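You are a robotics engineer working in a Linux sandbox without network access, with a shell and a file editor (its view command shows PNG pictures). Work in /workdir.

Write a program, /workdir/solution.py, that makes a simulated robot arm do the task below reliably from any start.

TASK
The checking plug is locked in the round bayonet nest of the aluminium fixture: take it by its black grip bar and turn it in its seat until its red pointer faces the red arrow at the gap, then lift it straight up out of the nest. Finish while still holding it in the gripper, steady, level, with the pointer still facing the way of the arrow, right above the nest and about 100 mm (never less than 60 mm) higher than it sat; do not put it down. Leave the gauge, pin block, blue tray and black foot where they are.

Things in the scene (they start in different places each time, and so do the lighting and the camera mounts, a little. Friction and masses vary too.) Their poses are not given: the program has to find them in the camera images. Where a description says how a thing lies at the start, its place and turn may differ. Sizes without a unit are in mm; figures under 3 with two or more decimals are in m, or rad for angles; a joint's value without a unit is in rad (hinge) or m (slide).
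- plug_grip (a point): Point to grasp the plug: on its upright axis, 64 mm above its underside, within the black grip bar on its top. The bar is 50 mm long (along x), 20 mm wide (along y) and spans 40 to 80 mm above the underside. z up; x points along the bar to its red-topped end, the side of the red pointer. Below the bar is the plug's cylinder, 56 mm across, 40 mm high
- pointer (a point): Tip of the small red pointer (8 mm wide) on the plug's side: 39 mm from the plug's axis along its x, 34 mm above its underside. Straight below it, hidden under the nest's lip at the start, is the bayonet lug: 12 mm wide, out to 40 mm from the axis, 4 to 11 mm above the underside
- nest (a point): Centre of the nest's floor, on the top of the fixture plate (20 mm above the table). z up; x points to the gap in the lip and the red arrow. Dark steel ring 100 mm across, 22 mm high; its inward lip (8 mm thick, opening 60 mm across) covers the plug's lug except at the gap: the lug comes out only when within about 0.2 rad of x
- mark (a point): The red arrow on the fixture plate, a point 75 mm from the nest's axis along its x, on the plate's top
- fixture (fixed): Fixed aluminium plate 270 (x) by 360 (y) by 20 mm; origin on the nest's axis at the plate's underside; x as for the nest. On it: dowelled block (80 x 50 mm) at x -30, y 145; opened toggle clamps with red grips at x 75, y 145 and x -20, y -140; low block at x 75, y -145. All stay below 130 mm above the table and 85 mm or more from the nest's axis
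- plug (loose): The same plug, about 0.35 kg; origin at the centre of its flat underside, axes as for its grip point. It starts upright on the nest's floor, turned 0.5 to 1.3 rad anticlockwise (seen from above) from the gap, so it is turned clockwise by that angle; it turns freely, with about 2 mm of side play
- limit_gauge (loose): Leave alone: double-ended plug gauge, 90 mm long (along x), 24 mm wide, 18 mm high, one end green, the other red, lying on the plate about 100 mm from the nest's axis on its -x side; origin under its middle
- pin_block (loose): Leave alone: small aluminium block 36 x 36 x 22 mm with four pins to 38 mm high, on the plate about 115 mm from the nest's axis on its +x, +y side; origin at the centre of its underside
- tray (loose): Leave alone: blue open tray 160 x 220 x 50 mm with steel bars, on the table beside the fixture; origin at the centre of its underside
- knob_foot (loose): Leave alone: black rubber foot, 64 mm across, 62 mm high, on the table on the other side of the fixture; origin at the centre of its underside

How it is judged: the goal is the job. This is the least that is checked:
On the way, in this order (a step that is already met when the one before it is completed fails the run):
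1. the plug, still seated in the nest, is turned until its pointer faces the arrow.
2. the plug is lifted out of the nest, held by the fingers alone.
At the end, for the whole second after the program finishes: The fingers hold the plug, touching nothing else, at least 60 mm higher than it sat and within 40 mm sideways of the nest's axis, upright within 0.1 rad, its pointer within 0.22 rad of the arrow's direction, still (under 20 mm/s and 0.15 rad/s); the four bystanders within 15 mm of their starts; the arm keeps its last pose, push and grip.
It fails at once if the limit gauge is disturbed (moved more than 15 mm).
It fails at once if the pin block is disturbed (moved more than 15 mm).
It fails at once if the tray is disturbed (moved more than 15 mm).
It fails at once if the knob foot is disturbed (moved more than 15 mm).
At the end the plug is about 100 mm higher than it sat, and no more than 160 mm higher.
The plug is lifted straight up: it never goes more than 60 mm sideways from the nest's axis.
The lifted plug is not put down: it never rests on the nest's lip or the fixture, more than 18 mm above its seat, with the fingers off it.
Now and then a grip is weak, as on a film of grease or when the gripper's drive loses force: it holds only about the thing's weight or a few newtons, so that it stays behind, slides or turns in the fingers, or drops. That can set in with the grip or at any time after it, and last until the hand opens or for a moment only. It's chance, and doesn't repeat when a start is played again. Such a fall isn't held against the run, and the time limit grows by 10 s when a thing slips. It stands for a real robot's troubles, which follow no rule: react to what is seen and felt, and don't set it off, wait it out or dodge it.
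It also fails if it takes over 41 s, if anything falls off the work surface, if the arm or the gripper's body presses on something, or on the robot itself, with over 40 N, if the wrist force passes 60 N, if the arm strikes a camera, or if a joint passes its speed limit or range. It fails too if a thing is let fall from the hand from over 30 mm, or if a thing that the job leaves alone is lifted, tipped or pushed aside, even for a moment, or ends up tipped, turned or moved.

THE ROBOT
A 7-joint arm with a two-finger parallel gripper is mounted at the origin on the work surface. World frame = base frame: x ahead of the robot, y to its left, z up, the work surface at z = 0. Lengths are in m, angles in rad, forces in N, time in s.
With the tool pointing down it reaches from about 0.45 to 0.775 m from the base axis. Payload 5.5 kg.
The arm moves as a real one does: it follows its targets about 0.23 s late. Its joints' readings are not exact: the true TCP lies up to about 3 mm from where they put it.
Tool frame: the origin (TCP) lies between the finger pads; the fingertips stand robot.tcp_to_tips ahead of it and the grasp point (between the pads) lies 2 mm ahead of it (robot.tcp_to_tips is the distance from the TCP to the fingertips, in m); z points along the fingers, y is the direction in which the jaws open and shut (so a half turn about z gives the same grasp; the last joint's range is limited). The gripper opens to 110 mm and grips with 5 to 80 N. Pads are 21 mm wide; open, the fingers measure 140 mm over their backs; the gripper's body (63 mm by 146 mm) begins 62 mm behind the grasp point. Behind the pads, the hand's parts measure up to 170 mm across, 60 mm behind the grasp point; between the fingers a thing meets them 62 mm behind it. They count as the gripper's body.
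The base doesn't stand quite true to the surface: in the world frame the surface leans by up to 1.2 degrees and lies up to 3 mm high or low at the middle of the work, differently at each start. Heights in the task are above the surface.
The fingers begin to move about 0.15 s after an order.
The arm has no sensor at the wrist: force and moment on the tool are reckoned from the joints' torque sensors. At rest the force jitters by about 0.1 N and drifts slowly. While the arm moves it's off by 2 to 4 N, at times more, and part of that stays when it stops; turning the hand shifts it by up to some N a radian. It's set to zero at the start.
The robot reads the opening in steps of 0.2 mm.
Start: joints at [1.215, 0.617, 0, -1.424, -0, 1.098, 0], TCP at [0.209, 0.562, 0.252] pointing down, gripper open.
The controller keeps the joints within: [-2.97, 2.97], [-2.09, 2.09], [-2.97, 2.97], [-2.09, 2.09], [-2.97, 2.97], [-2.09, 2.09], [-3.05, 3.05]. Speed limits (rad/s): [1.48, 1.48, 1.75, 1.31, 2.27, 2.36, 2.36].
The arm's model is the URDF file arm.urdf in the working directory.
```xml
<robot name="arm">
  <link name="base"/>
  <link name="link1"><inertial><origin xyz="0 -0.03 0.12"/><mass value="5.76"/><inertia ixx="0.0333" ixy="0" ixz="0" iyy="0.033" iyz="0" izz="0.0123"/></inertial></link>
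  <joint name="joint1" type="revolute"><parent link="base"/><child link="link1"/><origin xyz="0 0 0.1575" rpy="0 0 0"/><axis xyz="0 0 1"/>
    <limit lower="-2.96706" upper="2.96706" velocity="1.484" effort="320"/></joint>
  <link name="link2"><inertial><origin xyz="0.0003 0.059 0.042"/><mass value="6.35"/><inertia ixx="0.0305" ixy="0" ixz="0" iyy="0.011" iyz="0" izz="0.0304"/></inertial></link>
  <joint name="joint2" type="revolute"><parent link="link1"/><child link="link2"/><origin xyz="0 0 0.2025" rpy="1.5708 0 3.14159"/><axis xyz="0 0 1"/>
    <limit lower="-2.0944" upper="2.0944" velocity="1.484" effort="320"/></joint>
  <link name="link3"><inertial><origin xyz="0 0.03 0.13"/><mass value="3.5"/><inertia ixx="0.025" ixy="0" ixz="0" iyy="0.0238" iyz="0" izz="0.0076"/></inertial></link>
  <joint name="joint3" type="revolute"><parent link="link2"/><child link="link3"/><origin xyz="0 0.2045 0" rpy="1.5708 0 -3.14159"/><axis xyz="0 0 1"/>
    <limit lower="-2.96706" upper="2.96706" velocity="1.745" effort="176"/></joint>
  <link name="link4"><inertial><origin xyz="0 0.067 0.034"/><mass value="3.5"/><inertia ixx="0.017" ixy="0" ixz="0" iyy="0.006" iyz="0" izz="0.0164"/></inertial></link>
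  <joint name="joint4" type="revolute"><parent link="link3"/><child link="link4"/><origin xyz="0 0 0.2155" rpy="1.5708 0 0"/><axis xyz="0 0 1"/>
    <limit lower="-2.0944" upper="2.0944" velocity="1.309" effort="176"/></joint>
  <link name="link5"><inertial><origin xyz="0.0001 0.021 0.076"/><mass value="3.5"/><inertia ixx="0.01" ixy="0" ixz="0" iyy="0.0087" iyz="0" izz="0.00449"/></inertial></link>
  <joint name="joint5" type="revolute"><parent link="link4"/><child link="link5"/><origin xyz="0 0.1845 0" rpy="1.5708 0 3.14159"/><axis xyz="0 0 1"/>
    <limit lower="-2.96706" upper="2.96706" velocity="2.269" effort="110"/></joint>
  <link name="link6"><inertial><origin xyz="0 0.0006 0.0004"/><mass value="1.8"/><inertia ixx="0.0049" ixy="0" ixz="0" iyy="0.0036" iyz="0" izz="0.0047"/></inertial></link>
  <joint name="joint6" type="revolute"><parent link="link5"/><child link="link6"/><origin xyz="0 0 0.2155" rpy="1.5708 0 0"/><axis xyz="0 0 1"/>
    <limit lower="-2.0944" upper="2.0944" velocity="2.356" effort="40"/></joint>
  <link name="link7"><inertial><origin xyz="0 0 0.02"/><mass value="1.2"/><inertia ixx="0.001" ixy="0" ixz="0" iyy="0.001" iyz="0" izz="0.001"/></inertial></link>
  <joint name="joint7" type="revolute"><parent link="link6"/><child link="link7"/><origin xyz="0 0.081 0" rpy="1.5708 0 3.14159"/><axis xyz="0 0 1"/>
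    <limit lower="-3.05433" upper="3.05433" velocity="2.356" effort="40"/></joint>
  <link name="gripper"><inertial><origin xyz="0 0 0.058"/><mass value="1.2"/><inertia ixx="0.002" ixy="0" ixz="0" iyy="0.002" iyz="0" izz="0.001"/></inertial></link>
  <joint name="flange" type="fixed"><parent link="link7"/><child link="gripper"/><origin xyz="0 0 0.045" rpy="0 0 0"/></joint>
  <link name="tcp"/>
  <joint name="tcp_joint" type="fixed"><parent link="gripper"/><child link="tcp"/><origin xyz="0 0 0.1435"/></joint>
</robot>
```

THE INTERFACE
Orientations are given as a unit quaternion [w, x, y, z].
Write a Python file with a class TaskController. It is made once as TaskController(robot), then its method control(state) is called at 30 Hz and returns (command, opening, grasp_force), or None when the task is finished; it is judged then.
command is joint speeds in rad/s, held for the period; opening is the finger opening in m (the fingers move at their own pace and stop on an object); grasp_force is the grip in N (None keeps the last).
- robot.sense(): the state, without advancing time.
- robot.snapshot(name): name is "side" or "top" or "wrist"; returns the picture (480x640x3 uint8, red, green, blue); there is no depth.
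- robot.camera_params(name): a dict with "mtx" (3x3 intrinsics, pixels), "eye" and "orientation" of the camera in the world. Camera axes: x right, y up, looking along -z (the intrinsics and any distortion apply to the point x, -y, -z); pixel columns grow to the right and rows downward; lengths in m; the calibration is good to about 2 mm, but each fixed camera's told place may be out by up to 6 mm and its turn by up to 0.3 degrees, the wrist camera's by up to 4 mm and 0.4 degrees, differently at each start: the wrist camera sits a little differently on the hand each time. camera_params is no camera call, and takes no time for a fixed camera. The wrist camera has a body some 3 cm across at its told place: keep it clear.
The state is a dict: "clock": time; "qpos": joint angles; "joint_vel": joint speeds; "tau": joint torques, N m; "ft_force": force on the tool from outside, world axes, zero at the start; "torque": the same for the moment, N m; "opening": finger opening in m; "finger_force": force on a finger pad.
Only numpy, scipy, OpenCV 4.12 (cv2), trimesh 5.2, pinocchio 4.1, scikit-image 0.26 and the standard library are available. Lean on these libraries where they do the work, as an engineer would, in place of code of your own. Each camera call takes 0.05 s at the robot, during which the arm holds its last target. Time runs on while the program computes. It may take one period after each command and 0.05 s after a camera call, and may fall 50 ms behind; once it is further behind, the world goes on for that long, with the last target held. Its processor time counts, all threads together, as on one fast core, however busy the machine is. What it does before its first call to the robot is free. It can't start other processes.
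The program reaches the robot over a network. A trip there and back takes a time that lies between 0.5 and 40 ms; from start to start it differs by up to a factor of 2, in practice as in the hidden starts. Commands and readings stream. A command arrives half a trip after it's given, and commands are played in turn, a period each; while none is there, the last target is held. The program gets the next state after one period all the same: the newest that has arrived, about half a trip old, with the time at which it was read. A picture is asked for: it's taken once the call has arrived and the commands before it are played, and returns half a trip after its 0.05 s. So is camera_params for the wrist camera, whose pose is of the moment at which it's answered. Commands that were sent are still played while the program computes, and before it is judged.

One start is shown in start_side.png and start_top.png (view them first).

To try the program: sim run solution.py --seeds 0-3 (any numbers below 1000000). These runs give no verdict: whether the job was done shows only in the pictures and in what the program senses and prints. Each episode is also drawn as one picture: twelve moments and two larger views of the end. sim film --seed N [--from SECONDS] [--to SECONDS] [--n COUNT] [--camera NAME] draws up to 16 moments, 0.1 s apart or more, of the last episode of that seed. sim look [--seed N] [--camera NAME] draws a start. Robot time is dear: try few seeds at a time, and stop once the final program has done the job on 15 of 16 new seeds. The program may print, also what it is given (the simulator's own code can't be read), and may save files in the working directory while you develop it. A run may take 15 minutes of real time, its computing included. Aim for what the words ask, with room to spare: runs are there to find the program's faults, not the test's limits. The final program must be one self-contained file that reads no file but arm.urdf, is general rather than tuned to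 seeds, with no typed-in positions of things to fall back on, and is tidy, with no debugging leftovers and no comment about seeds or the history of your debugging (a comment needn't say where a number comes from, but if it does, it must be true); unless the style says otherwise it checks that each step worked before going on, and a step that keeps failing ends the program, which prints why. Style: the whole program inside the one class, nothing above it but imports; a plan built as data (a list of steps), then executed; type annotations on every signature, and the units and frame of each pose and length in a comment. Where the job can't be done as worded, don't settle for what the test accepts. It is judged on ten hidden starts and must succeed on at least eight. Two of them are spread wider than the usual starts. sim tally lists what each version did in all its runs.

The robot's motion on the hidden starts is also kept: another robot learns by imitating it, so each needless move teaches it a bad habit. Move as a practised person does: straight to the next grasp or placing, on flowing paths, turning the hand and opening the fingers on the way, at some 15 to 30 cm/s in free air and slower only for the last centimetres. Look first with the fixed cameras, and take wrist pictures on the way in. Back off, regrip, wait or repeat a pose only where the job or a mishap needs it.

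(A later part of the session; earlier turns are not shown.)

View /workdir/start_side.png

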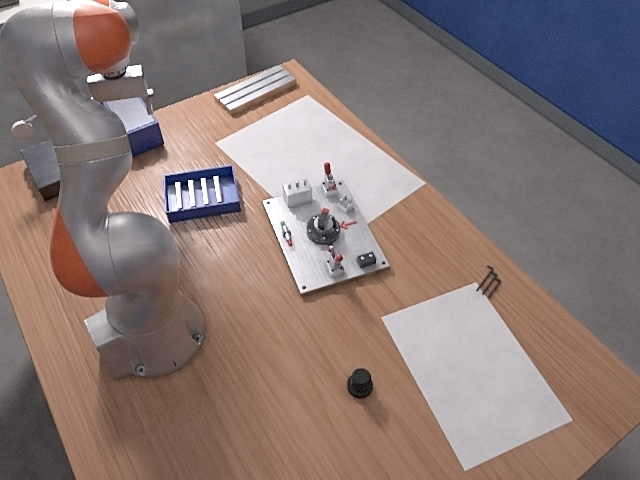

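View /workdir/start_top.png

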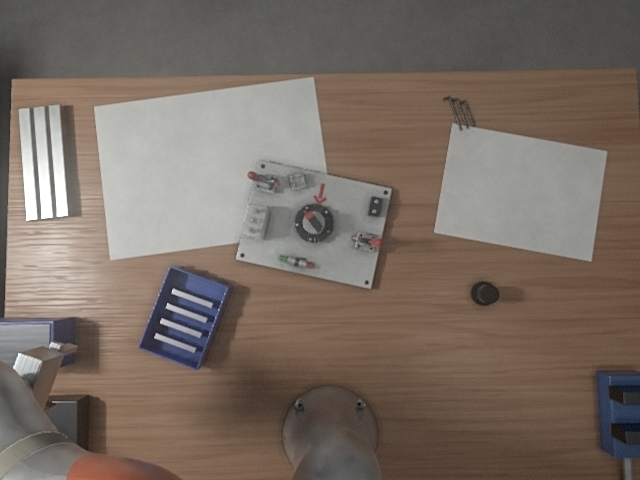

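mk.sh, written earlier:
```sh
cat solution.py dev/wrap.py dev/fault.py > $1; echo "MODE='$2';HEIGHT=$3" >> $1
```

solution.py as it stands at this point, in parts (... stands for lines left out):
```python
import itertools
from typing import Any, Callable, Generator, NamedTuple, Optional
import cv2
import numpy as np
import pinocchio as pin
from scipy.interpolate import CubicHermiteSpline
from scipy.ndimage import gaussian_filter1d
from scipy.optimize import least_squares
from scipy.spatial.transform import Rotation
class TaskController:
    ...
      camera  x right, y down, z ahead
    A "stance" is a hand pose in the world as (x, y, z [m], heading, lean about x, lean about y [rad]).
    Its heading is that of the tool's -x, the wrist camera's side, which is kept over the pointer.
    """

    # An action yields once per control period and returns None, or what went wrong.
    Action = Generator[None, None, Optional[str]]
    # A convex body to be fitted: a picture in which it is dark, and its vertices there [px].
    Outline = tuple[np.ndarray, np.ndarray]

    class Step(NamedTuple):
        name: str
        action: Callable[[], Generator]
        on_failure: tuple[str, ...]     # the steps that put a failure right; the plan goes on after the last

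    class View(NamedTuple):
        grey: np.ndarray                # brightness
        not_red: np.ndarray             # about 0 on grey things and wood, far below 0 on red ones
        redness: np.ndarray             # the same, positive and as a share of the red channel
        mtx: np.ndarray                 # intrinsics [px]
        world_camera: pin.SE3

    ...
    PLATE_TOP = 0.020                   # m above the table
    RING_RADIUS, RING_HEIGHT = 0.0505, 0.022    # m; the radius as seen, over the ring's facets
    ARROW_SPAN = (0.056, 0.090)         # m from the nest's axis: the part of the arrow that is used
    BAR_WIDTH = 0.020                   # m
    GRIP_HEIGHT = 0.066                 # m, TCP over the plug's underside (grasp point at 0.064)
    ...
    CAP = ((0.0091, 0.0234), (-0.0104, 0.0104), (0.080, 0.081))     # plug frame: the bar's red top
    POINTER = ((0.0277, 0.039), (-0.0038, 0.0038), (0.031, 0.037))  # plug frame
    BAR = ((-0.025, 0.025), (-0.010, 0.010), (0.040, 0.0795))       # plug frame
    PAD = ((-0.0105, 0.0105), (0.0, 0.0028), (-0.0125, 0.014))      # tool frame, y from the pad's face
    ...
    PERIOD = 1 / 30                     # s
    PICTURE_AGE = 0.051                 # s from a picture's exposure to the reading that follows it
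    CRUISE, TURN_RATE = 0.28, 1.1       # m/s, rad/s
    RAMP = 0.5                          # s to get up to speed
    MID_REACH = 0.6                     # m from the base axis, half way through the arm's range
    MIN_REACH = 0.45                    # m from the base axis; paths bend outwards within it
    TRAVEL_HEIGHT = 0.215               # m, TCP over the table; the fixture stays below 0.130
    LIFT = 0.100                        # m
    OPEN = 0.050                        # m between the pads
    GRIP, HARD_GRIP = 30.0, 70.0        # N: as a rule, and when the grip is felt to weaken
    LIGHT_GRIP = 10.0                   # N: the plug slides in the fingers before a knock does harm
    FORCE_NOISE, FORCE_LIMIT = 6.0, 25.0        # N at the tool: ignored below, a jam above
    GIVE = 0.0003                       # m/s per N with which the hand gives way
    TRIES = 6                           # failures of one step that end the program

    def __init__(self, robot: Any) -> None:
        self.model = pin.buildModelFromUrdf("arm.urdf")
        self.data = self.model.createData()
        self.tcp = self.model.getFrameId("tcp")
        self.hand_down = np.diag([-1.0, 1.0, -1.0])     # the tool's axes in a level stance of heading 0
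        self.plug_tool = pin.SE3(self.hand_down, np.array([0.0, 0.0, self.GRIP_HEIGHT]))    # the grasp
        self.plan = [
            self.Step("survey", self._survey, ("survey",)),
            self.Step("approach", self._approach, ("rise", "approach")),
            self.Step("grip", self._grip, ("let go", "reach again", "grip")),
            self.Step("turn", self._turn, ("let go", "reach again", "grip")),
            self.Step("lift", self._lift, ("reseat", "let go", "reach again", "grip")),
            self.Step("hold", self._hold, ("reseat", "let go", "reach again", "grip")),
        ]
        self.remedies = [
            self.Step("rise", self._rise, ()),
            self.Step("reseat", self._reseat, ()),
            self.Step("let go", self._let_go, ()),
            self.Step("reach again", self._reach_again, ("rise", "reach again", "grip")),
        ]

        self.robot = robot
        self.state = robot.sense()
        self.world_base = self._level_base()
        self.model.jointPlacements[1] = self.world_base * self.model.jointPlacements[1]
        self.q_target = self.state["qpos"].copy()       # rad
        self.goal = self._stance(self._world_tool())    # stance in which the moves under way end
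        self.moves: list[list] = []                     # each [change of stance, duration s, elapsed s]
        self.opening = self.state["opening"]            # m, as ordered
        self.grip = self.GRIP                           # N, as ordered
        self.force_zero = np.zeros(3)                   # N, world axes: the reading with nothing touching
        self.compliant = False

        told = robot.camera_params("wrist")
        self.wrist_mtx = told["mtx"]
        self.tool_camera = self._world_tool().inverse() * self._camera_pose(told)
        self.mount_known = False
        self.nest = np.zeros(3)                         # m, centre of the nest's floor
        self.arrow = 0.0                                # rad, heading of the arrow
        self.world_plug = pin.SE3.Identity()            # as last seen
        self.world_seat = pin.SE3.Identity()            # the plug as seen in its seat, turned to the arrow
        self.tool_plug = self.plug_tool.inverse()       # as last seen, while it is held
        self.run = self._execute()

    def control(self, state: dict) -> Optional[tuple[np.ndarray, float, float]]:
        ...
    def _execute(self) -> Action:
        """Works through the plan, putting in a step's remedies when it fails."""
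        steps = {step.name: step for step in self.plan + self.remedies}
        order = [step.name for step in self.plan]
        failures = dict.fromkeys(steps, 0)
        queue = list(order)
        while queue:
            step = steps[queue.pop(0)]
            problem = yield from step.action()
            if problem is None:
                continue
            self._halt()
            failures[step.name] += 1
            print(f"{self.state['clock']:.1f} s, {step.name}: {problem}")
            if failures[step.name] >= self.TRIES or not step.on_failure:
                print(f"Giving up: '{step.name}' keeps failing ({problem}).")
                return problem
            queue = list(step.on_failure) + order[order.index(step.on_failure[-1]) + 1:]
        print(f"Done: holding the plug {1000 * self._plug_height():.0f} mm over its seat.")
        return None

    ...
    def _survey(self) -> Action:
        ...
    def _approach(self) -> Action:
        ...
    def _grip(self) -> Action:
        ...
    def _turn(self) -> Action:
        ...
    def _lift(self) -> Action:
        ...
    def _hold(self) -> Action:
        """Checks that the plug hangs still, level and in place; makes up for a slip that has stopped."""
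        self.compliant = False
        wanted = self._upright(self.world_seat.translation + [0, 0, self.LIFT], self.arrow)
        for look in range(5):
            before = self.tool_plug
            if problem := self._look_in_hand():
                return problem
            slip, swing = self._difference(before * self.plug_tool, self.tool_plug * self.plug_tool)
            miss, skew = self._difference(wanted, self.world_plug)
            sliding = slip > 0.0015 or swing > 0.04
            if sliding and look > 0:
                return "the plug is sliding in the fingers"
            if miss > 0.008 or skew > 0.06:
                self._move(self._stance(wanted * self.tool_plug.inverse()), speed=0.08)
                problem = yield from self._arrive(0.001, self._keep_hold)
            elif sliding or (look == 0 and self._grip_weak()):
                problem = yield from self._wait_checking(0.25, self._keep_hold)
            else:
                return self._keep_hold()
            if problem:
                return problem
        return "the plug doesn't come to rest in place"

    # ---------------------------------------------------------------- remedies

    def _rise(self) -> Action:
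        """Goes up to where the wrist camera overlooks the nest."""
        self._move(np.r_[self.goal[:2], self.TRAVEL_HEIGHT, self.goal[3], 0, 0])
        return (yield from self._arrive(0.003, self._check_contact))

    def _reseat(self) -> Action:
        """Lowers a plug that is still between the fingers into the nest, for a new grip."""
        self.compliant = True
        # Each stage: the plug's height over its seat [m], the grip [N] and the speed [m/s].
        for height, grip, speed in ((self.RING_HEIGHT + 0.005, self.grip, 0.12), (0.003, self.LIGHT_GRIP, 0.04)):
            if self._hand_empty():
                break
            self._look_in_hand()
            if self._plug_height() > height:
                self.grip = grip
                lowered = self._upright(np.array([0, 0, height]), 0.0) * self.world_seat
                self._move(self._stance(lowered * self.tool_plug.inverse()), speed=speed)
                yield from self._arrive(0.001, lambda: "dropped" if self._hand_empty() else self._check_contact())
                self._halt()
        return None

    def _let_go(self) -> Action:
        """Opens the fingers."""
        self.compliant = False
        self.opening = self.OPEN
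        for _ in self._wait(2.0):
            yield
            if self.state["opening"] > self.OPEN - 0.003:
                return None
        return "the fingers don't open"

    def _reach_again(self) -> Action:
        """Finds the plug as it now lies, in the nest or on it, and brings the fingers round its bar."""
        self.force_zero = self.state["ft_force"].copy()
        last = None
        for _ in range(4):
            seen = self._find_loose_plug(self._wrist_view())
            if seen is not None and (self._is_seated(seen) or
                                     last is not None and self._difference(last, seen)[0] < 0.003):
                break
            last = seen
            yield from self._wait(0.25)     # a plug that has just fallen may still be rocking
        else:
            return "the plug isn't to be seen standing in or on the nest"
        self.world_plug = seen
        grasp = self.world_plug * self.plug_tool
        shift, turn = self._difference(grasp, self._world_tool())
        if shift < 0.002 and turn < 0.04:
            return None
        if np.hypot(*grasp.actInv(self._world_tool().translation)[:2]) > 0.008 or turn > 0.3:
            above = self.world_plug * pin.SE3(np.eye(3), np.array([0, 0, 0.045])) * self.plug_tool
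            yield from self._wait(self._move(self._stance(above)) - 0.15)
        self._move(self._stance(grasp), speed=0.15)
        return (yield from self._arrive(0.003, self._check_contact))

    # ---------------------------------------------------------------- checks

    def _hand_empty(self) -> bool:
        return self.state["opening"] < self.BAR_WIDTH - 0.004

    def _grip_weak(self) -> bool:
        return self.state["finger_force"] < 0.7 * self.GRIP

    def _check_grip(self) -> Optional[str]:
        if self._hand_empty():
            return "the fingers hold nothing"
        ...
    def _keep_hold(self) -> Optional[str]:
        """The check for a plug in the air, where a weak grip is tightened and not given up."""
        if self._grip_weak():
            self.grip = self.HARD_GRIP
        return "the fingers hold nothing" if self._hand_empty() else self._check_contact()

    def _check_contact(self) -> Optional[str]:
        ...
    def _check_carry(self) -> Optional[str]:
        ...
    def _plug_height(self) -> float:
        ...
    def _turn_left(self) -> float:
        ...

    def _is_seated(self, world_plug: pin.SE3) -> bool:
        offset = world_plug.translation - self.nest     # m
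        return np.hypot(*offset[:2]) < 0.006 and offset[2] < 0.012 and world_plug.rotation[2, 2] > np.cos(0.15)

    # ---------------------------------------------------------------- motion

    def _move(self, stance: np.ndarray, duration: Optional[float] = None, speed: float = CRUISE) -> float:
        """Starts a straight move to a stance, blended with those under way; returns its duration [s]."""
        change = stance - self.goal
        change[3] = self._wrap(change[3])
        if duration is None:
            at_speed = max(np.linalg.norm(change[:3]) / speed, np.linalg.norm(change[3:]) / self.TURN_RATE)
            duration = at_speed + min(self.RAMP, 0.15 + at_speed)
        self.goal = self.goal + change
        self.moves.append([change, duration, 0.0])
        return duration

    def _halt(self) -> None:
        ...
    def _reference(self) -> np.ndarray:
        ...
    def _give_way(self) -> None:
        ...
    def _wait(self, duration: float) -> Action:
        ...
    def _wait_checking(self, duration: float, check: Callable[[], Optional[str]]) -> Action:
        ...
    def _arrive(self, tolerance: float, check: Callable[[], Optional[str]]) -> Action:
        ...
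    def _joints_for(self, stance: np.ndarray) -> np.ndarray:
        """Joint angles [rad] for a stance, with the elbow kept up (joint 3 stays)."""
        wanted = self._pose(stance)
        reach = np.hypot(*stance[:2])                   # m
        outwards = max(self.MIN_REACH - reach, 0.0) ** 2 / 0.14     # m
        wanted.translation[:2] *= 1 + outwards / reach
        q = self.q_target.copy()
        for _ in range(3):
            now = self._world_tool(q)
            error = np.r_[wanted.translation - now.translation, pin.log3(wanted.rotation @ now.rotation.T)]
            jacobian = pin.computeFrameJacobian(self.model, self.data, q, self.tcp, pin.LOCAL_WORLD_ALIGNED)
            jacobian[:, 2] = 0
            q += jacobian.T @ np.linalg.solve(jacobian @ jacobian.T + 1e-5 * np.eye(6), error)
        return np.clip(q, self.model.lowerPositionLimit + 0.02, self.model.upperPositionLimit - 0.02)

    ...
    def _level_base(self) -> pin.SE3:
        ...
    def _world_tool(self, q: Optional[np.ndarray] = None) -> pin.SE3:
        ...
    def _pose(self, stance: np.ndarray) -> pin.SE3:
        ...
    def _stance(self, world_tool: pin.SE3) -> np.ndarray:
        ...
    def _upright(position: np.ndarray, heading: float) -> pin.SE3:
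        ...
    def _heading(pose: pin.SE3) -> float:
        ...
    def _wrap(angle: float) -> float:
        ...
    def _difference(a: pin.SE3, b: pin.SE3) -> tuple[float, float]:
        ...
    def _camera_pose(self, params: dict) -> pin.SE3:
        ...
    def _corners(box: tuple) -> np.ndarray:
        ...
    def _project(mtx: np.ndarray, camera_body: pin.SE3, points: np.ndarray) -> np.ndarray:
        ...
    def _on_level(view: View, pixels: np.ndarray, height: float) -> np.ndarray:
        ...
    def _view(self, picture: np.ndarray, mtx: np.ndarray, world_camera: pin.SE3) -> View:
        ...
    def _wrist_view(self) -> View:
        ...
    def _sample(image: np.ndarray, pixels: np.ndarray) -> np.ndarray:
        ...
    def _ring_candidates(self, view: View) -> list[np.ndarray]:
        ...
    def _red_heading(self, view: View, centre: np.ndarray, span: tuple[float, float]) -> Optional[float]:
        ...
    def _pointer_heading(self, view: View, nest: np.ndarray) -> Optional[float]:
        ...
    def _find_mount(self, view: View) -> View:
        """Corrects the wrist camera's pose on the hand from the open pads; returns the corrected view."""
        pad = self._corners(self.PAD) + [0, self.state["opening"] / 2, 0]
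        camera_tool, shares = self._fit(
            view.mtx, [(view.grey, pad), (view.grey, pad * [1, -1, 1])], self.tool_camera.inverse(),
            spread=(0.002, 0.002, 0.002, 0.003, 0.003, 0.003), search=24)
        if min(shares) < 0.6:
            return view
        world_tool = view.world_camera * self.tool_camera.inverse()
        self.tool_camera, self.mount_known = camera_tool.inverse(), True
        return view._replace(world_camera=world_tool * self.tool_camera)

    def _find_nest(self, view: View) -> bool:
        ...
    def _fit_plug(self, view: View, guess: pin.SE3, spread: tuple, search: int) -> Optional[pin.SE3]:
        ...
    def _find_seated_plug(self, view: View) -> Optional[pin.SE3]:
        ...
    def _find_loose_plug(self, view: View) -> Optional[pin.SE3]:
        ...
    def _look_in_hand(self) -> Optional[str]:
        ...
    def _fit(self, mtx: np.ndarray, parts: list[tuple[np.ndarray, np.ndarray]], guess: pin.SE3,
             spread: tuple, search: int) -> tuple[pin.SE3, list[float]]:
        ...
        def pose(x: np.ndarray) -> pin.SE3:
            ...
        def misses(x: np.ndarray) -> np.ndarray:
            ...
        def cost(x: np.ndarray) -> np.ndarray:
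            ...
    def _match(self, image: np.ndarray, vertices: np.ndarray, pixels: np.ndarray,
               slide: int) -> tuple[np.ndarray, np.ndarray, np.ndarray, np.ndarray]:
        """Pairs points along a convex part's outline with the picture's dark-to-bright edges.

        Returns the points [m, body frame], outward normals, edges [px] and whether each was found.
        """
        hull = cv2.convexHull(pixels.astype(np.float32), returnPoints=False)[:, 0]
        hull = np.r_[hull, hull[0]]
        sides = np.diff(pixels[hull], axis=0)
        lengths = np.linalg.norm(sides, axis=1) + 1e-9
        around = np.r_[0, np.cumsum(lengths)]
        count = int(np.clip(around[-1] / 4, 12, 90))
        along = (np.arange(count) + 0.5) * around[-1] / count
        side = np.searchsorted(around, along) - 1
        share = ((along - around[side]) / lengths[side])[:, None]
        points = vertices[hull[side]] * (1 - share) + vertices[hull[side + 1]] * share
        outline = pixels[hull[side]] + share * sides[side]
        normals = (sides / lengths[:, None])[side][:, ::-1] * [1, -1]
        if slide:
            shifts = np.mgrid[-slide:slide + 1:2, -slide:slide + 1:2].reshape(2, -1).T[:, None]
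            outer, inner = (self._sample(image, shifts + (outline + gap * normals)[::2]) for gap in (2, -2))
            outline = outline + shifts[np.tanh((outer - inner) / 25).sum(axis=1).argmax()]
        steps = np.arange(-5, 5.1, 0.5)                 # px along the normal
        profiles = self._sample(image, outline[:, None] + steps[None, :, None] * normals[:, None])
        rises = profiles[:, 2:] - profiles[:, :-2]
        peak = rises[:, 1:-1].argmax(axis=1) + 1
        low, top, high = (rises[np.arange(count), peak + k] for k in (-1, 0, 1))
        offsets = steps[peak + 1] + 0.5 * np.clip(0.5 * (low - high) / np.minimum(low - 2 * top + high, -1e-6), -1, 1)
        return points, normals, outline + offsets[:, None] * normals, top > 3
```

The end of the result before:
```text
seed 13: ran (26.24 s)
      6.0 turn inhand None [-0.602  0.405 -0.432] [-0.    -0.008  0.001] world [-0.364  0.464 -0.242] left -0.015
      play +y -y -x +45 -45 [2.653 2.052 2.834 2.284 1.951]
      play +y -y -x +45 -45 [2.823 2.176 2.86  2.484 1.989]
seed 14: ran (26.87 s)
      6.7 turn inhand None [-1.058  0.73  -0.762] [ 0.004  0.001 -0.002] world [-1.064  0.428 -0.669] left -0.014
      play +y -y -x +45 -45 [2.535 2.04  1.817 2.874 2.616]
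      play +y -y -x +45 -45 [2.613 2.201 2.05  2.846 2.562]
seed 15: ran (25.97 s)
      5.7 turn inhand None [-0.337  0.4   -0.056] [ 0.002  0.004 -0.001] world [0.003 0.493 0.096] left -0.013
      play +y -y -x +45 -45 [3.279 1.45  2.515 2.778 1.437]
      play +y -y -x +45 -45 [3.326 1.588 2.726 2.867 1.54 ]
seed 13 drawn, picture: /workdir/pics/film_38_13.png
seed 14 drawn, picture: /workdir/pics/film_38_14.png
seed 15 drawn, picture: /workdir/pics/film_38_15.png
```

```bash
cd /workdir; python3 - <<'E'
s=open('solution.py').read()
def rep(a,b):
    global s
    assert s.count(a)==1,a
    s=s.replace(a,b)
def between(a,b,new):
    global s
    i=s.index(a);j=s.index(b,i);s=s[:i]+new+s[j:]
between("    # A convex body to be fitted","\n    class Step","")
rep("the plan goes on after the last\n","the plan goes on after the last\n        tries: int                      # this many failures end the program\n")
between("    TRIES = 6","\n    def __init__","")
between("        self.plan = [","\n        self.robot = robot",'''        regrip = ("let go", "reach again", "grip")
        self.plan = [
            self.Step("survey", self._survey, ("survey",), 3),
            self.Step("approach", self._approach, ("rise", "approach"), 3),
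            self.Step("grip", self._grip, regrip, 6),
            self.Step("turn", self._turn, regrip, 6),
            self.Step("lift", self._lift, ("reseat", *regrip), 5),
            self.Step("hold", self._hold, ("reseat", *regrip), 3),
        ]
        self.remedies = [
            self.Step("rise", self._rise, (), 1),
            self.Step("reseat", self._reseat, (), 1),
            self.Step("let go", self._let_go, (), 1),
            self.Step("reach again", self._reach_again, ("rise", "reach again", "grip"), 3),
        ]
''')
rep("""            if failures[step.name] >= self.TRIES or not step.on_failure:
                print(f"Giving up: '{step.name}' keeps failing ({problem}).")""","""            if failures[step.name] >= step.tries:
                print(f"Giving up after {step.tries} failed '{step.name}': {problem}.")""")
between("        for look in range(5):","    # ---------------------------------------------------------------- remedies",'''        doubted = False                                 # whether the last look called for a second one
        for _ in range(6):
            before = self.tool_plug
            if problem := self._look_in_hand():
                return problem
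            slip, swing = self._difference(before * self.plug_tool, self.tool_plug * self.plug_tool)
            miss, skew = self._difference(wanted, self.world_plug)
            slipped = slip > 0.0015 or swing > 0.04
            if slipped and doubted:
                return "the plug is sliding in the fingers"
            doubted = not doubted and (slipped or self._grip_weak())
            if doubted:
                problem = yield from self._wait_checking(0.25, self._keep_hold)
            elif miss > 0.008 or skew > 0.06:
                self._move(self._stance(wanted * self.tool_plug.inverse()), speed=0.08)
                problem = yield from self._arrive(0.001, self._keep_hold)
            else:
                return self._keep_hold()
            if problem:
                return problem
        return "the plug doesn't come to rest in place"

''')
between("    def _reseat(","    def _let_go(",'''    def _reseat(self) -> Action:
        """Lowers a plug that is still between the fingers into the nest, for a new grip."""
        self.compliant = True
        if self._hand_empty():
            return None
        self._look_in_hand()
        if self._plug_height() > self.RING_HEIGHT + 0.01:
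            yield from self._lower(self.RING_HEIGHT + 0.005, 0.12)
            if self._hand_empty():
                return None
            self._look_in_hand()
        self.grip = self.LIGHT_GRIP
        yield from self._lower(float(np.clip(self._plug_height(), 0.0, 0.003)), 0.04)
        return None

    def _lower(self, height: float, speed: float) -> Action:
        """Brings the held plug to a height [m] over its seat at a speed [m/s], or until it touches."""
        lowered = self._upright(np.array([0.0, 0.0, height]), 0.0) * self.world_seat
        self._move(self._stance(lowered * self.tool_plug.inverse()), speed=speed)
        problem = yield from self._arrive(0.001, self._check_held)
        self._halt()
        return problem

''')
rep("""        return "the fingers hold nothing" if self._hand_empty() else self._check_contact()
""","""        return self._check_held()

    def _check_held(self) -> Optional[str]:
        return "the fingers hold nothing" if self._hand_empty() else self._check_contact()
""")
rep("min(shares) < 0.6","min(shares) < 0.5")
rep("        for _ in range(4):\n            seen","        for _ in range(3):\n            seen")
rep("    def _move(self, stance: np.ndarray, duration: Optional[float] = None, speed: float = CRUISE) -> float:\n        \"\"\"Starts a straight move to a stance, blended with those under way; returns its duration [s].\"\"\"",
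"    def _move(self, stance: np.ndarray, duration: Optional[float] = None, speed: float = CRUISE) -> float:\n        \"\"\"Starts a straight move to a stance, blended with those under way; returns its duration [s].\n\n        Without a duration [s], it takes as long as the speed [m/s] and the turning rate need.\n        \"\"\"")
rep("        offsets = steps[peak + 1] + 0.5 * np.clip(0.5 * (low - high) / np.minimum(low - 2 * top + high, -1e-6), -1, 1)\n","        between = 0.5 * (low - high) / np.minimum(low - 2 * top + high, -1e-6)     # a parabola's peak\n        offsets = steps[peak + 1] + 0.5 * np.clip(between, -1, 1)\n")
open('solution.py','w').write(s)
E
awk 'length>118' solution.py
sh dev/mk.sh f1.py weak 0.001; sh dev/mk.sh f2.py weak 0.06
cat solution.py dev/wrap.py > f3.py; cat >> f3.py <<'E'
    def _hold(s):
        if not hasattr(s,'once'):
            s.once=1;yield;return 'injected: sliding'
        return (yield from super()._hold())
E
cat solution.py dev/wrap.py > f4.py; cat >> f4.py <<'E'
    def fault(s,out):
        v,op,f=out
        if s.cur=='lift' and not hasattr(s,'fd'):
            if s._world_tool().translation[2]-s.nest[2]<.096: op=.022;s._grip_weak=lambda:False
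            else: s.fd=1;s.__dict__.pop('_grip_weak')
        return v,op,f
E
(sim run f1.py --seeds 17; sim run f2.py --seeds 18;  sim run f3.py --seeds 19-20; sim run f4.py --seeds 21) | grep -v drawn
```

```text
seed 17: ran (11.67 s)
  peaks (forces smoothed over 0.04 s; joint_speed as a share of its limit): {'wrist_N': 7.64, 'joint_speed': 0.46}
  printed:
      6.1 turn inhand None [-0.376  0.612  0.296] [ 0.001  0.    -0.   ] world [-0.25   0.654  0.506] left -0.015
      FAULT at 6.5
    6.5 s, lift: the grip is weak
      6.5 reseat inhand None [-0.332  0.756  0.328] [ 0.003 -0.    -0.002] world [-0.461  0.75   2.351] left 0.002
      loose (array([-0.763,  0.485,  0.   ]), array([ 0.   ,  0.   , -0.077]))
      8.6 turn inhand None [0.131 0.745 0.434] [ 0.003  0.    -0.003] world [-0.376  1.109  0.605] left -0.012
      10.4 hold inhand None [-0.333  0.761  0.053] [ 0.002  0.003 -0.004] world [-0.381  0.775 99.016] left 0.004
    Done: holding the plug 98 mm over its seat.
      id 421919 nest [0.562 0.023 0.019] arrow -0.10 survey@0.0 approach@0.1 grip@4.1 turn@4.5 lift@6.1 reseat@6.5 let go@7.3 reach again@7.7 grip@7.9 turn@8.3 lift@8.6 hold@10.3
       [0.72 0.94]32ms [0.78]16ms [1.   1.   0.81]20ms [1.   0.97 0.16]44ms [1.   1.   0.14]65ms [1.   1.   0.21]44ms [1.  1.  0.2]48ms [1.   0.94 0.14]56ms
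       F {'survey': 0.0, 'approach': 4.3, 'grip': 7.0, 'turn': 9.4, 'lift': 9.0, 'reseat': 6.1, 'let go': 4.7, 'reach again': 0.4, 'hold': 5.8}
1 run
seed 18: ran (9.7 s)
  peaks (forces smoothed over 0.04 s; joint_speed as a share of its limit): {'wrist_N': 4.42, 'joint_speed': 0.46}
  printed:
      6.2 turn inhand None [-0.282  0.537 -0.827] [ 0.002 -0.007  0.003] world [ 0.124  0.568 -0.713] left -0.015
      FAULT at 7.4
      8.0 hold inhand None [-0.801  0.841 -1.149] [ 0.005 -0.003  0.   ] world [-0.553  1.01  98.106] left -0.000
      8.4 hold inhand None [-0.841  1.198 -1.12 ] [ 0.008 -0.002 -0.005] world [-0.505  1.407 98.756] left 0.005
    Done: holding the plug 99 mm over its seat.
      id 389389 nest [0.587 0.049 0.023] arrow -0.31 survey@0.0 approach@0.1 grip@4.2 turn@4.6 lift@6.2 hold@8.0
       [0.87 0.89]28ms [0.72]39ms [1.  1.  0.6]32ms [1.   0.94 0.24]44ms [1.   1.   0.21]52ms [1.   0.97 0.28]60ms
       F {'survey': 0.0, 'approach': 3.9, 'grip': 5.6, 'turn': 5.5, 'lift': 5.9, 'hold': 4.0}
1 run
seed 19: ran (17.61 s)
  peaks (forces smoothed over 0.04 s; joint_speed as a share of its limit): {'wrist_N': 8.52, 'joint_speed': 0.46}
  printed:
      5.8 turn inhand None [-0.819  0.309  0.073] [ 0.001 -0.004 -0.003] world [-0.544  0.531  0.308] left -0.012
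    7.5 s, hold: injected: sliding
      7.6 reseat inhand None [-1.297  0.178  0.052] [-0.     0.001  0.001] world [-1.259  0.551 99.494] left -0.001
      9.0 reseat inhand None [-0.598  0.366 -0.012] [ 0.002 -0.008 -0.002] world [ 0.013  0.462 27.97 ] left -0.009
      loose (array([-1.41 ,  0.547,  0.   ]), array([ 0.   ,  0.   , -0.307]))
      11.5 turn inhand None [-0.008  0.472  0.415] [ 0.002 -0.001 -0.003] world [-1.076  0.866  0.497] left -0.010
    12.4 s, lift: the fingers hold nothing
      loose (array([0.096, 0.197, 0.   ]), array([ 0.  ,  0.  , -0.32]))
      14.5 turn inhand None [-0.674  0.332  0.094] [0.001 0.002 0.001] world [-0.418  0.721  0.27 ] left -0.003
      16.3 hold inhand None [-0.787  0.272 -0.016] [0.    0.003 0.001] world [-0.74   0.493 99.028] left -0.001
    Done: holding the plug 99 mm over its seat.
      id 408908 nest [0.531 0.111 0.019] arrow -0.32 survey@0.0 approach@0.1 grip@3.8 turn@4.2 lift@5.8 hold@7.5 reseat@7.5 let go@10.2 reach again@10.6 grip@10.9 turn@11.3 lift@11.5 reseat@12.4 let go@12.4 reach again@12.8 grip@13.9 turn@14.3 lift@14.5 hold@16.2
       [0.76 0.79]28ms [0.68]36ms [1.   1.   0.56]31ms [0.99 0.81 0.1 ]48ms [0.99 0.66 0.07]40ms [0.97 0.78 0.09]48ms [0.97 0.81 0.26]44ms [0.99 0.72 0.07]43ms [0.98 0.96 0.41]32ms
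       F {'survey': 0.1, 'approach': 4.6, 'grip': 6.4, 'turn': 9.3, 'lift': 8.0, 'hold': 6.8, 'reseat': 7.1, 'let go': 5.4, 'reach again': 4.2}
seed 20: ran (15.65 s)
  peaks (forces smoothed over 0.04 s; joint_speed as a share of its limit): {'wrist_N': 10.71, 'joint_speed': 0.46}
  printed:
      6.7 turn inhand None [-0.862  0.295 -0.55 ] [-0.001  0.002  0.006] world [-0.525  0.234 -0.398] left -0.018
    8.5 s, hold: injected: sliding
      8.6 reseat inhand None [-0.99   0.251 -0.739] [-0.002  0.002  0.008] world [-0.988  0.265 98.282] left -0.008
      10.0 reseat inhand None [-0.391  0.263 -0.519] [-0.001 -0.004  0.008] world [-0.058  0.277 27.404] left -0.018
      loose (array([-1.019,  0.517,  0.   ]), array([0.   , 0.   , 0.022]))
      12.5 turn inhand None [ 0.153  0.313 -0.33 ] [-0.001 -0.002  0.007] world [-0.638  0.738 -0.087] left -0.017
      14.3 hold inhand None [ 0.156  1.177 -0.451] [ 0.006 -0.003 -0.007] world [ 0.028  1.178 98.577] left 0.007
    Done: holding the plug 99 mm over its seat.
      id 406964 nest [ 0.521 -0.067  0.02 ] arrow 0.01 survey@0.0 approach@0.1 grip@4.4 turn@4.8 lift@6.7 hold@8.5 reseat@8.5 let go@11.2 reach again@11.6 grip@11.9 turn@12.2 lift@12.5 hold@14.3
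       [0.83 0.99]32ms [0.84]32ms [0.98 0.95 0.47]39ms [0.99 1.   0.2 ]48ms [0.99 0.88 0.2 ]40ms [1.   0.94 0.19]48ms [1.   0.91 0.2 ]44ms [1.   1.   0.22]40ms [1.   0.91 0.2 ]55ms
       F {'survey': 0.1, 'approach': 4.6, 'grip': 5.0, 'turn': 10.0, 'lift': 11.0, 'hold': 9.4, 'reseat': 9.8, 'let go': 6.4, 'reach again': 0.3}
2 run
seed 21: ran (12.72 s)
  peaks (forces smoothed over 0.04 s; joint_speed as a share of its limit): {'wrist_N': 6.41, 'joint_speed': 0.42}
  printed:
      6.1 turn inhand None [-0.788  1.032 -0.28 ] [ 0.005  0.007 -0.008] world [-0.241  1.156 -0.129] left -0.007
    7.2 s, lift: the fingers hold nothing
      loose (array([0.201, 0.148, 0.   ]), array([ 0.   ,  0.   , -0.288]))
      9.6 turn inhand None [-0.805  1.031 -0.669] [ 0.004  0.005 -0.008] world [-0.253  1.335 -0.489] left 0.007
      11.4 hold inhand None [-0.902  1.047 -0.534] [ 0.005  0.007 -0.005] world [-0.673  1.257 98.648] left 0.005
    Done: holding the plug 99 mm over its seat.
      id 443007 nest [ 0.574 -0.057  0.02 ] arrow -0.29 survey@0.0 approach@0.1 grip@4.5 turn@4.8 lift@6.1 reseat@7.2 let go@7.2 reach again@7.7 grip@9.0 turn@9.3 lift@9.6 hold@11.3
       [0.78 0.97]24ms [0.76]28ms [1.   1.   0.79]20ms [1.   1.   0.11]52ms [1.   1.   0.43]48ms [1.   0.97 0.1 ]68ms [1.   0.97 0.13]52ms
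       F {'survey': 0.0, 'approach': 3.9, 'grip': 5.8, 'turn': 7.1, 'lift': 7.2, 'let go': 5.1, 'reach again': 3.1, 'hold': 4.9}
1 run
```

```bash
cd /workdir; sed -n 1,300p solution.py; sim run solution.py --seeds 100-107
```

```text
import itertools
from typing import Any, Callable, Generator, NamedTuple, Optional

import cv2
import numpy as np
import pinocchio as pin
from scipy.interpolate import CubicHermiteSpline
from scipy.ndimage import gaussian_filter1d
from scipy.optimize import least_squares
from scipy.spatial.transform import Rotation


class TaskController:
    """Turns the bayonet plug to the arrow, lifts it out of its nest and holds it.

    Units are m, rad, N and s, and px in pictures. Positions are in the world frame unless a
    comment names another. Poses are pin.SE3; "a_b" is the pose of frame b in frame a. Frames:
      world   the base frame, levelled: tipped by the base's slight lean so that z is straight up
      plug    origin at the centre of its underside, x to the pointer, z up
      tool    origin at the TCP, z along the fingers, y across the jaws
      camera  x right, y down, z ahead
    A "stance" is a hand pose in the world as (x, y, z [m], heading, lean about x, lean about y [rad]).
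    Its heading is that of the tool's -x, the wrist camera's side, which is kept over the pointer.
    """

    # An action yields once per control period and returns None, or what went wrong.
    Action = Generator[None, None, Optional[str]]

    class Step(NamedTuple):
        name: str
        action: Callable[[], Generator]
        on_failure: tuple[str, ...]     # the steps that put a failure right; the plan goes on after the last
        tries: int                      # this many failures end the program

    class View(NamedTuple):
        grey: np.ndarray                # brightness
        not_red: np.ndarray             # about 0 on grey things and wood, far below 0 on red ones
        redness: np.ndarray             # the same, positive and as a share of the red channel
        mtx: np.ndarray                 # intrinsics [px]
        world_camera: pin.SE3

    # Scene
    PLATE_TOP = 0.020                   # m above the table
    RING_RADIUS, RING_HEIGHT = 0.0505, 0.022    # m; the radius as seen, over the ring's facets
    ARROW_SPAN = (0.056, 0.090)         # m from the nest's axis: the part of the arrow that is used
    BAR_WIDTH = 0.020                   # m
    GRIP_HEIGHT = 0.066                 # m, TCP over the plug's underside (grasp point at 0.064)
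    # Boxes as (x, y, z) ranges in m. Sizes that the task doesn't give were measured in wrist pictures.
    CAP = ((0.0091, 0.0234), (-0.0104, 0.0104), (0.080, 0.081))     # plug frame: the bar's red top
    POINTER = ((0.0277, 0.039), (-0.0038, 0.0038), (0.031, 0.037))  # plug frame
    BAR = ((-0.025, 0.025), (-0.010, 0.010), (0.040, 0.0795))       # plug frame
    PAD = ((-0.0105, 0.0105), (0.0, 0.0028), (-0.0125, 0.014))      # tool frame, y from the pad's face

    # Motion
    PERIOD = 1 / 30                     # s
    PICTURE_AGE = 0.051                 # s from a picture's exposure to the reading that follows it
    CRUISE, TURN_RATE = 0.28, 1.1       # m/s, rad/s
    RAMP = 0.5                          # s to get up to speed
    MID_REACH = 0.6                     # m from the base axis, half way through the arm's range
    MIN_REACH = 0.45                    # m from the base axis; paths bend outwards within it
    TRAVEL_HEIGHT = 0.215               # m, TCP over the table; the fixture stays below 0.130
    LIFT = 0.100                        # m
    OPEN = 0.050                        # m between the pads
    GRIP, HARD_GRIP = 30.0, 70.0        # N: as a rule, and when the grip is felt to weaken
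    LIGHT_GRIP = 10.0                   # N: the plug slides in the fingers before a knock does harm
    FORCE_NOISE, FORCE_LIMIT = 6.0, 25.0        # N at the tool: ignored below, a jam above
    GIVE = 0.0003                       # m/s per N with which the hand gives way

    def __init__(self, robot: Any) -> None:
        self.model = pin.buildModelFromUrdf("arm.urdf")
        self.data = self.model.createData()
        self.tcp = self.model.getFrameId("tcp")
        self.hand_down = np.diag([-1.0, 1.0, -1.0])     # the tool's axes in a level stance of heading 0
        self.plug_tool = pin.SE3(self.hand_down, np.array([0.0, 0.0, self.GRIP_HEIGHT]))    # the grasp
        regrip = ("let go", "reach again", "grip")
        self.plan = [
            self.Step("survey", self._survey, ("survey",), 3),
            self.Step("approach", self._approach, ("rise", "approach"), 3),
            self.Step("grip", self._grip, regrip, 6),
            self.Step("turn", self._turn, regrip, 6),
            self.Step("lift", self._lift, ("reseat", *regrip), 5),
            self.Step("hold", self._hold, ("reseat", *regrip), 3),
        ]
        self.remedies = [
            self.Step("rise", self._rise, (), 1),
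            self.Step("reseat", self._reseat, (), 1),
            self.Step("let go", self._let_go, (), 1),
            self.Step("reach again", self._reach_again, ("rise", "reach again", "grip"), 3),
        ]

        self.robot = robot
        self.state = robot.sense()
        self.world_base = self._level_base()
        self.model.jointPlacements[1] = self.world_base * self.model.jointPlacements[1]
        self.q_target = self.state["qpos"].copy()       # rad
        self.goal = self._stance(self._world_tool())    # stance in which the moves under way end
        self.moves: list[list] = []                     # each [change of stance, duration s, elapsed s]
        self.opening = self.state["opening"]            # m, as ordered
        self.grip = self.GRIP                           # N, as ordered
        self.force_zero = np.zeros(3)                   # N, world axes: the reading with nothing touching
        self.compliant = False

        told = robot.camera_params("wrist")
        self.wrist_mtx = told["mtx"]
        self.tool_camera = self._world_tool().inverse() * self._camera_pose(told)
        self.mount_known = False
        self.nest = np.zeros(3)                         # m, centre of the nest's floor
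        self.arrow = 0.0                                # rad, heading of the arrow
        self.world_plug = pin.SE3.Identity()            # as last seen
        self.world_seat = pin.SE3.Identity()            # the plug as seen in its seat, turned to the arrow
        self.tool_plug = self.plug_tool.inverse()       # as last seen, while it is held
        self.run = self._execute()

    def control(self, state: dict) -> Optional[tuple[np.ndarray, float, float]]:
        """Advances the plan; returns joint speeds [rad/s], opening [m] and grip [N]."""
        self.state = state
        try:
            next(self.run)
        except StopIteration:
            return None
        if self.compliant:
            self._give_way()
        for move in self.moves:
            move[2] += self.PERIOD
        self.moves = [move for move in self.moves if move[2] < move[1]]
        speeds = (self._joints_for(self._reference()) - self.q_target) / self.PERIOD
        speeds /= max(1.0, np.max(np.abs(speeds) / (0.85 * self.model.velocityLimit)))
        self.q_target = self.q_target + speeds * self.PERIOD
        return speeds, self.opening, self.grip

    def _execute(self) -> Action:
        """Works through the plan, putting in a step's remedies when it fails."""
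        steps = {step.name: step for step in self.plan + self.remedies}
        order = [step.name for step in self.plan]
        failures = dict.fromkeys(steps, 0)
        queue = list(order)
        while queue:
            step = steps[queue.pop(0)]
            problem = yield from step.action()
            if problem is None:
                continue
            self._halt()
            failures[step.name] += 1
            print(f"{self.state['clock']:.1f} s, {step.name}: {problem}")
            if failures[step.name] >= step.tries:
                print(f"Giving up after {step.tries} failed '{step.name}': {problem}.")
                return problem
            queue = list(step.on_failure) + order[order.index(step.on_failure[-1]) + 1:]
        print(f"Done: holding the plug {1000 * self._plug_height():.0f} mm over its seat.")
        return None

    # ---------------------------------------------------------------- the plan's steps

    def _survey(self) -> Action:
        """Finds nest, arrow and plug in the top picture, and the wrist camera's mount."""
        yield
        if not self.mount_known:
            self._find_mount(self._wrist_view())
        params = self.robot.camera_params("top")
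        view = self._view(self.robot.snapshot("top"), params["mtx"], self._camera_pose(params))
        for nest in self._ring_candidates(view):
            arrow = self._red_heading(view, nest, self.ARROW_SPAN)
            pointer = self._pointer_heading(view, nest)
            if arrow is not None and pointer is not None:
                self.nest, self.arrow = nest, arrow
                self.world_plug = self._upright(nest, pointer)
                return None
        return "no ring with a red arrow and a red-topped plug in the top picture"

    def _approach(self) -> Action:
        """One sweep to the grip bar, corrected by a wrist picture taken on the way down."""
        self.opening = self.OPEN
        grasp = self._stance(self.world_plug * self.plug_tool)
        travel = self._move(np.r_[grasp[:2], self.TRAVEL_HEIGHT, grasp[3:]])
        yield from self._wait(travel - 0.45)
        self._move(grasp, 1.4)
        yield from self._wait(0.7)
        view = self._wrist_view()
        if not self.mount_known:
            view = self._find_mount(view)
        if not self._find_nest(view):
            return "the nest and its arrow aren't where the top camera saw them"
        yield
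        seen = self._find_seated_plug(view)
        if seen is None:
            return "the plug isn't to be seen in the nest"
        self.world_plug = self.world_seat = seen
        self._move(self._stance(self.world_plug * self.plug_tool), 0.5)
        return (yield from self._arrive(0.003, self._check_contact))

    def _grip(self) -> Action:
        """Closes the fingers on the bar and checks width and force."""
        self.force_zero = self.state["ft_force"].copy()
        self.compliant = True
        self.opening, self.grip = 0.0, self.GRIP
        firm = 0
        for _ in self._wait(1.5):
            yield
            firm = 0 if self._check_grip() else firm + 1
            if firm >= 3:
                self.tool_plug = self._world_tool().inverse() * self.world_plug
                return None
        return self._check_grip() or "the grip doesn't settle"

    def _turn(self) -> Action:
        """Turns the seated plug to the arrow about the nest's axis and checks the pointer."""
        if not self._is_seated(self.world_plug):
            return None
        for _ in range(2):
            self._move(np.r_[self.nest[:2], self.goal[2], self.goal[3] + self._turn_left(), self.goal[4:]])
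            problem = yield from self._arrive(0.002, self._check_carry)
            problem = problem or self._look_in_hand()
            if problem:
                return problem
            if abs(self._turn_left()) < 0.08:
                self.world_seat = self.world_plug
                return None
        return "the pointer doesn't come round to the arrow"

    def _lift(self) -> Action:
        """Draws the plug straight up, gently while it is in the ring."""
        stance = self.goal + [0, 0, self.LIFT - self._plug_height(), 0, 0, 0]
        self._move(self.goal + [0, 0, 0.035, 0, 0, 0], 0.9)
        problem = yield from self._wait_checking(0.55, self._check_carry)
        if problem:
            return problem
        self._move(stance, 0.9)
        return (yield from self._arrive(0.001, self._keep_hold))

    def _hold(self) -> Action:
        """Checks that the plug hangs still, level and in place; makes up for a slip that has stopped."""
        self.compliant = False
        wanted = self._upright(self.world_seat.translation + [0, 0, self.LIFT], self.arrow)
        doubted = False                                 # whether the last look called for a second one
        for _ in range(6):
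            before = self.tool_plug
            if problem := self._look_in_hand():
                return problem
            slip, swing = self._difference(before * self.plug_tool, self.tool_plug * self.plug_tool)
            miss, skew = self._difference(wanted, self.world_plug)
            slipped = slip > 0.0015 or swing > 0.04
            if slipped and doubted:
                return "the plug is sliding in the fingers"
            doubted = not doubted and (slipped or self._grip_weak())
            if doubted:
                problem = yield from self._wait_checking(0.25, self._keep_hold)
            elif miss > 0.008 or skew > 0.06:
                self._move(self._stance(wanted * self.tool_plug.inverse()), speed=0.08)
                problem = yield from self._arrive(0.001, self._keep_hold)
            else:
                return self._keep_hold()
            if problem:
                return problem
        return "the plug doesn't come to rest in place"

    # ---------------------------------------------------------------- remedies

    def _rise(self) -> Action:
        """Goes up to where the wrist camera overlooks the nest."""
        self._move(np.r_[self.goal[:2], self.TRAVEL_HEIGHT, self.goal[3], 0, 0])
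        return (yield from self._arrive(0.003, self._check_contact))

    def _reseat(self) -> Action:
        """Lowers a plug that is still between the fingers into the nest, for a new grip."""
        self.compliant = True
        if self._hand_empty():
            return None
        self._look_in_hand()
        if self._plug_height() > self.RING_HEIGHT + 0.01:
            yield from self._lower(self.RING_HEIGHT + 0.005, 0.12)
            if self._hand_empty():
                return None
            self._look_in_hand()
        self.grip = self.LIGHT_GRIP
        yield from self._lower(float(np.clip(self._plug_height(), 0.0, 0.003)), 0.04)
        return None

    def _lower(self, height: float, speed: float) -> Action:
        """Brings the held plug to a height [m] over its seat at a speed [m/s], or until it touches."""
        lowered = self._upright(np.array([0.0, 0.0, height]), 0.0) * self.world_seat
        self._move(self._stance(lowered * self.tool_plug.inverse()), speed=speed)
        problem = yield from self._arrive(0.001, self._check_held)
        self._halt()
        return problem

    def _let_go(self) -> Action:
        """Opens the fingers."""
        self.compliant = False
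        self.opening = self.OPEN
        for _ in self._wait(2.0):
            yield
            if self.state["opening"] > self.OPEN - 0.003:
                return None
        return "the fingers don't open"

    def _reach_again(self) -> Action:
        """Finds the plug as it now lies, in the nest or on it, and brings the fingers round its bar."""
        self.force_zero = self.state["ft_force"].copy()
        last = None
        for _ in range(3):
seed 100: ran (16.19 s, 0.05 s of it while the program computed)
  peaks (forces smoothed over 0.04 s; joint_speed as a share of its limit): {'wrist_N': 7.41, 'joint_speed': 0.46}
  printed:
    9.0 s, hold: the plug is sliding in the fingers
    Done: holding the plug 99 mm over its seat.
seed 101: ran (9.39 s)
  peaks (forces smoothed over 0.04 s; joint_speed as a share of its limit): {'wrist_N': 5.04, 'joint_speed': 0.45}
  printed:
    Done: holding the plug 98 mm over its seat.
seed 102: ran (9.38 s)
  peaks (forces smoothed over 0.04 s; joint_speed as a share of its limit): {'wrist_N': 6.03, 'joint_speed': 0.46}
  printed:
    Done: holding the plug 99 mm over its seat.
seed 103: ran (9.75 s)
  peaks (forces smoothed over 0.04 s; joint_speed as a share of its limit): {'wrist_N': 5.02, 'joint_speed': 0.46}
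  printed:
    Done: holding the plug 99 mm over its seat.
seed 104: ran (9.21 s)
  peaks (forces smoothed over 0.04 s; joint_speed as a share of its limit): {'wrist_N': 6.6, 'joint_speed': 0.45}
  printed:
    Done: holding the plug 99 mm over its seat.
seed 105: ran (8.89 s)
  peaks (forces smoothed over 0.04 s; joint_speed as a share of its limit): {'wrist_N': 6.41, 'joint_speed': 0.46}
  printed:
    Done: holding the plug 99 mm over its seat.
seed 106: ran (9.12 s)
  peaks (forces smoothed over 0.04 s; joint_speed as a share of its limit): {'wrist_N': 6.73, 'joint_speed': 0.44}
  printed:
    Done: holding the plug 99 mm over its seat.
seed 107: ran (9.67 s)
  peaks (forces smoothed over 0.04 s; joint_speed as a share of its limit): {'wrist_N': 5.2, 'joint_speed': 0.46}
  printed:
    Done: holding the plug 99 mm over its seat.
seed 100 drawn, picture: /workdir/pics/film_51_100.png
seed 101 drawn, picture: /workdir/pics/film_51_101.png
seed 102 drawn, picture: /workdir/pics/film_51_102.png
seed 103 drawn, picture: /workdir/pics/film_51_103.png
seed 104 drawn, picture: /workdir/pics/film_51_104.png
seed 105 drawn, picture: /workdir/pics/film_51_105.png
seed 106 drawn, picture: /workdir/pics/film_51_106.png
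seed 107 drawn, picture: /workdir/pics/film_51_107.png
8 run
```

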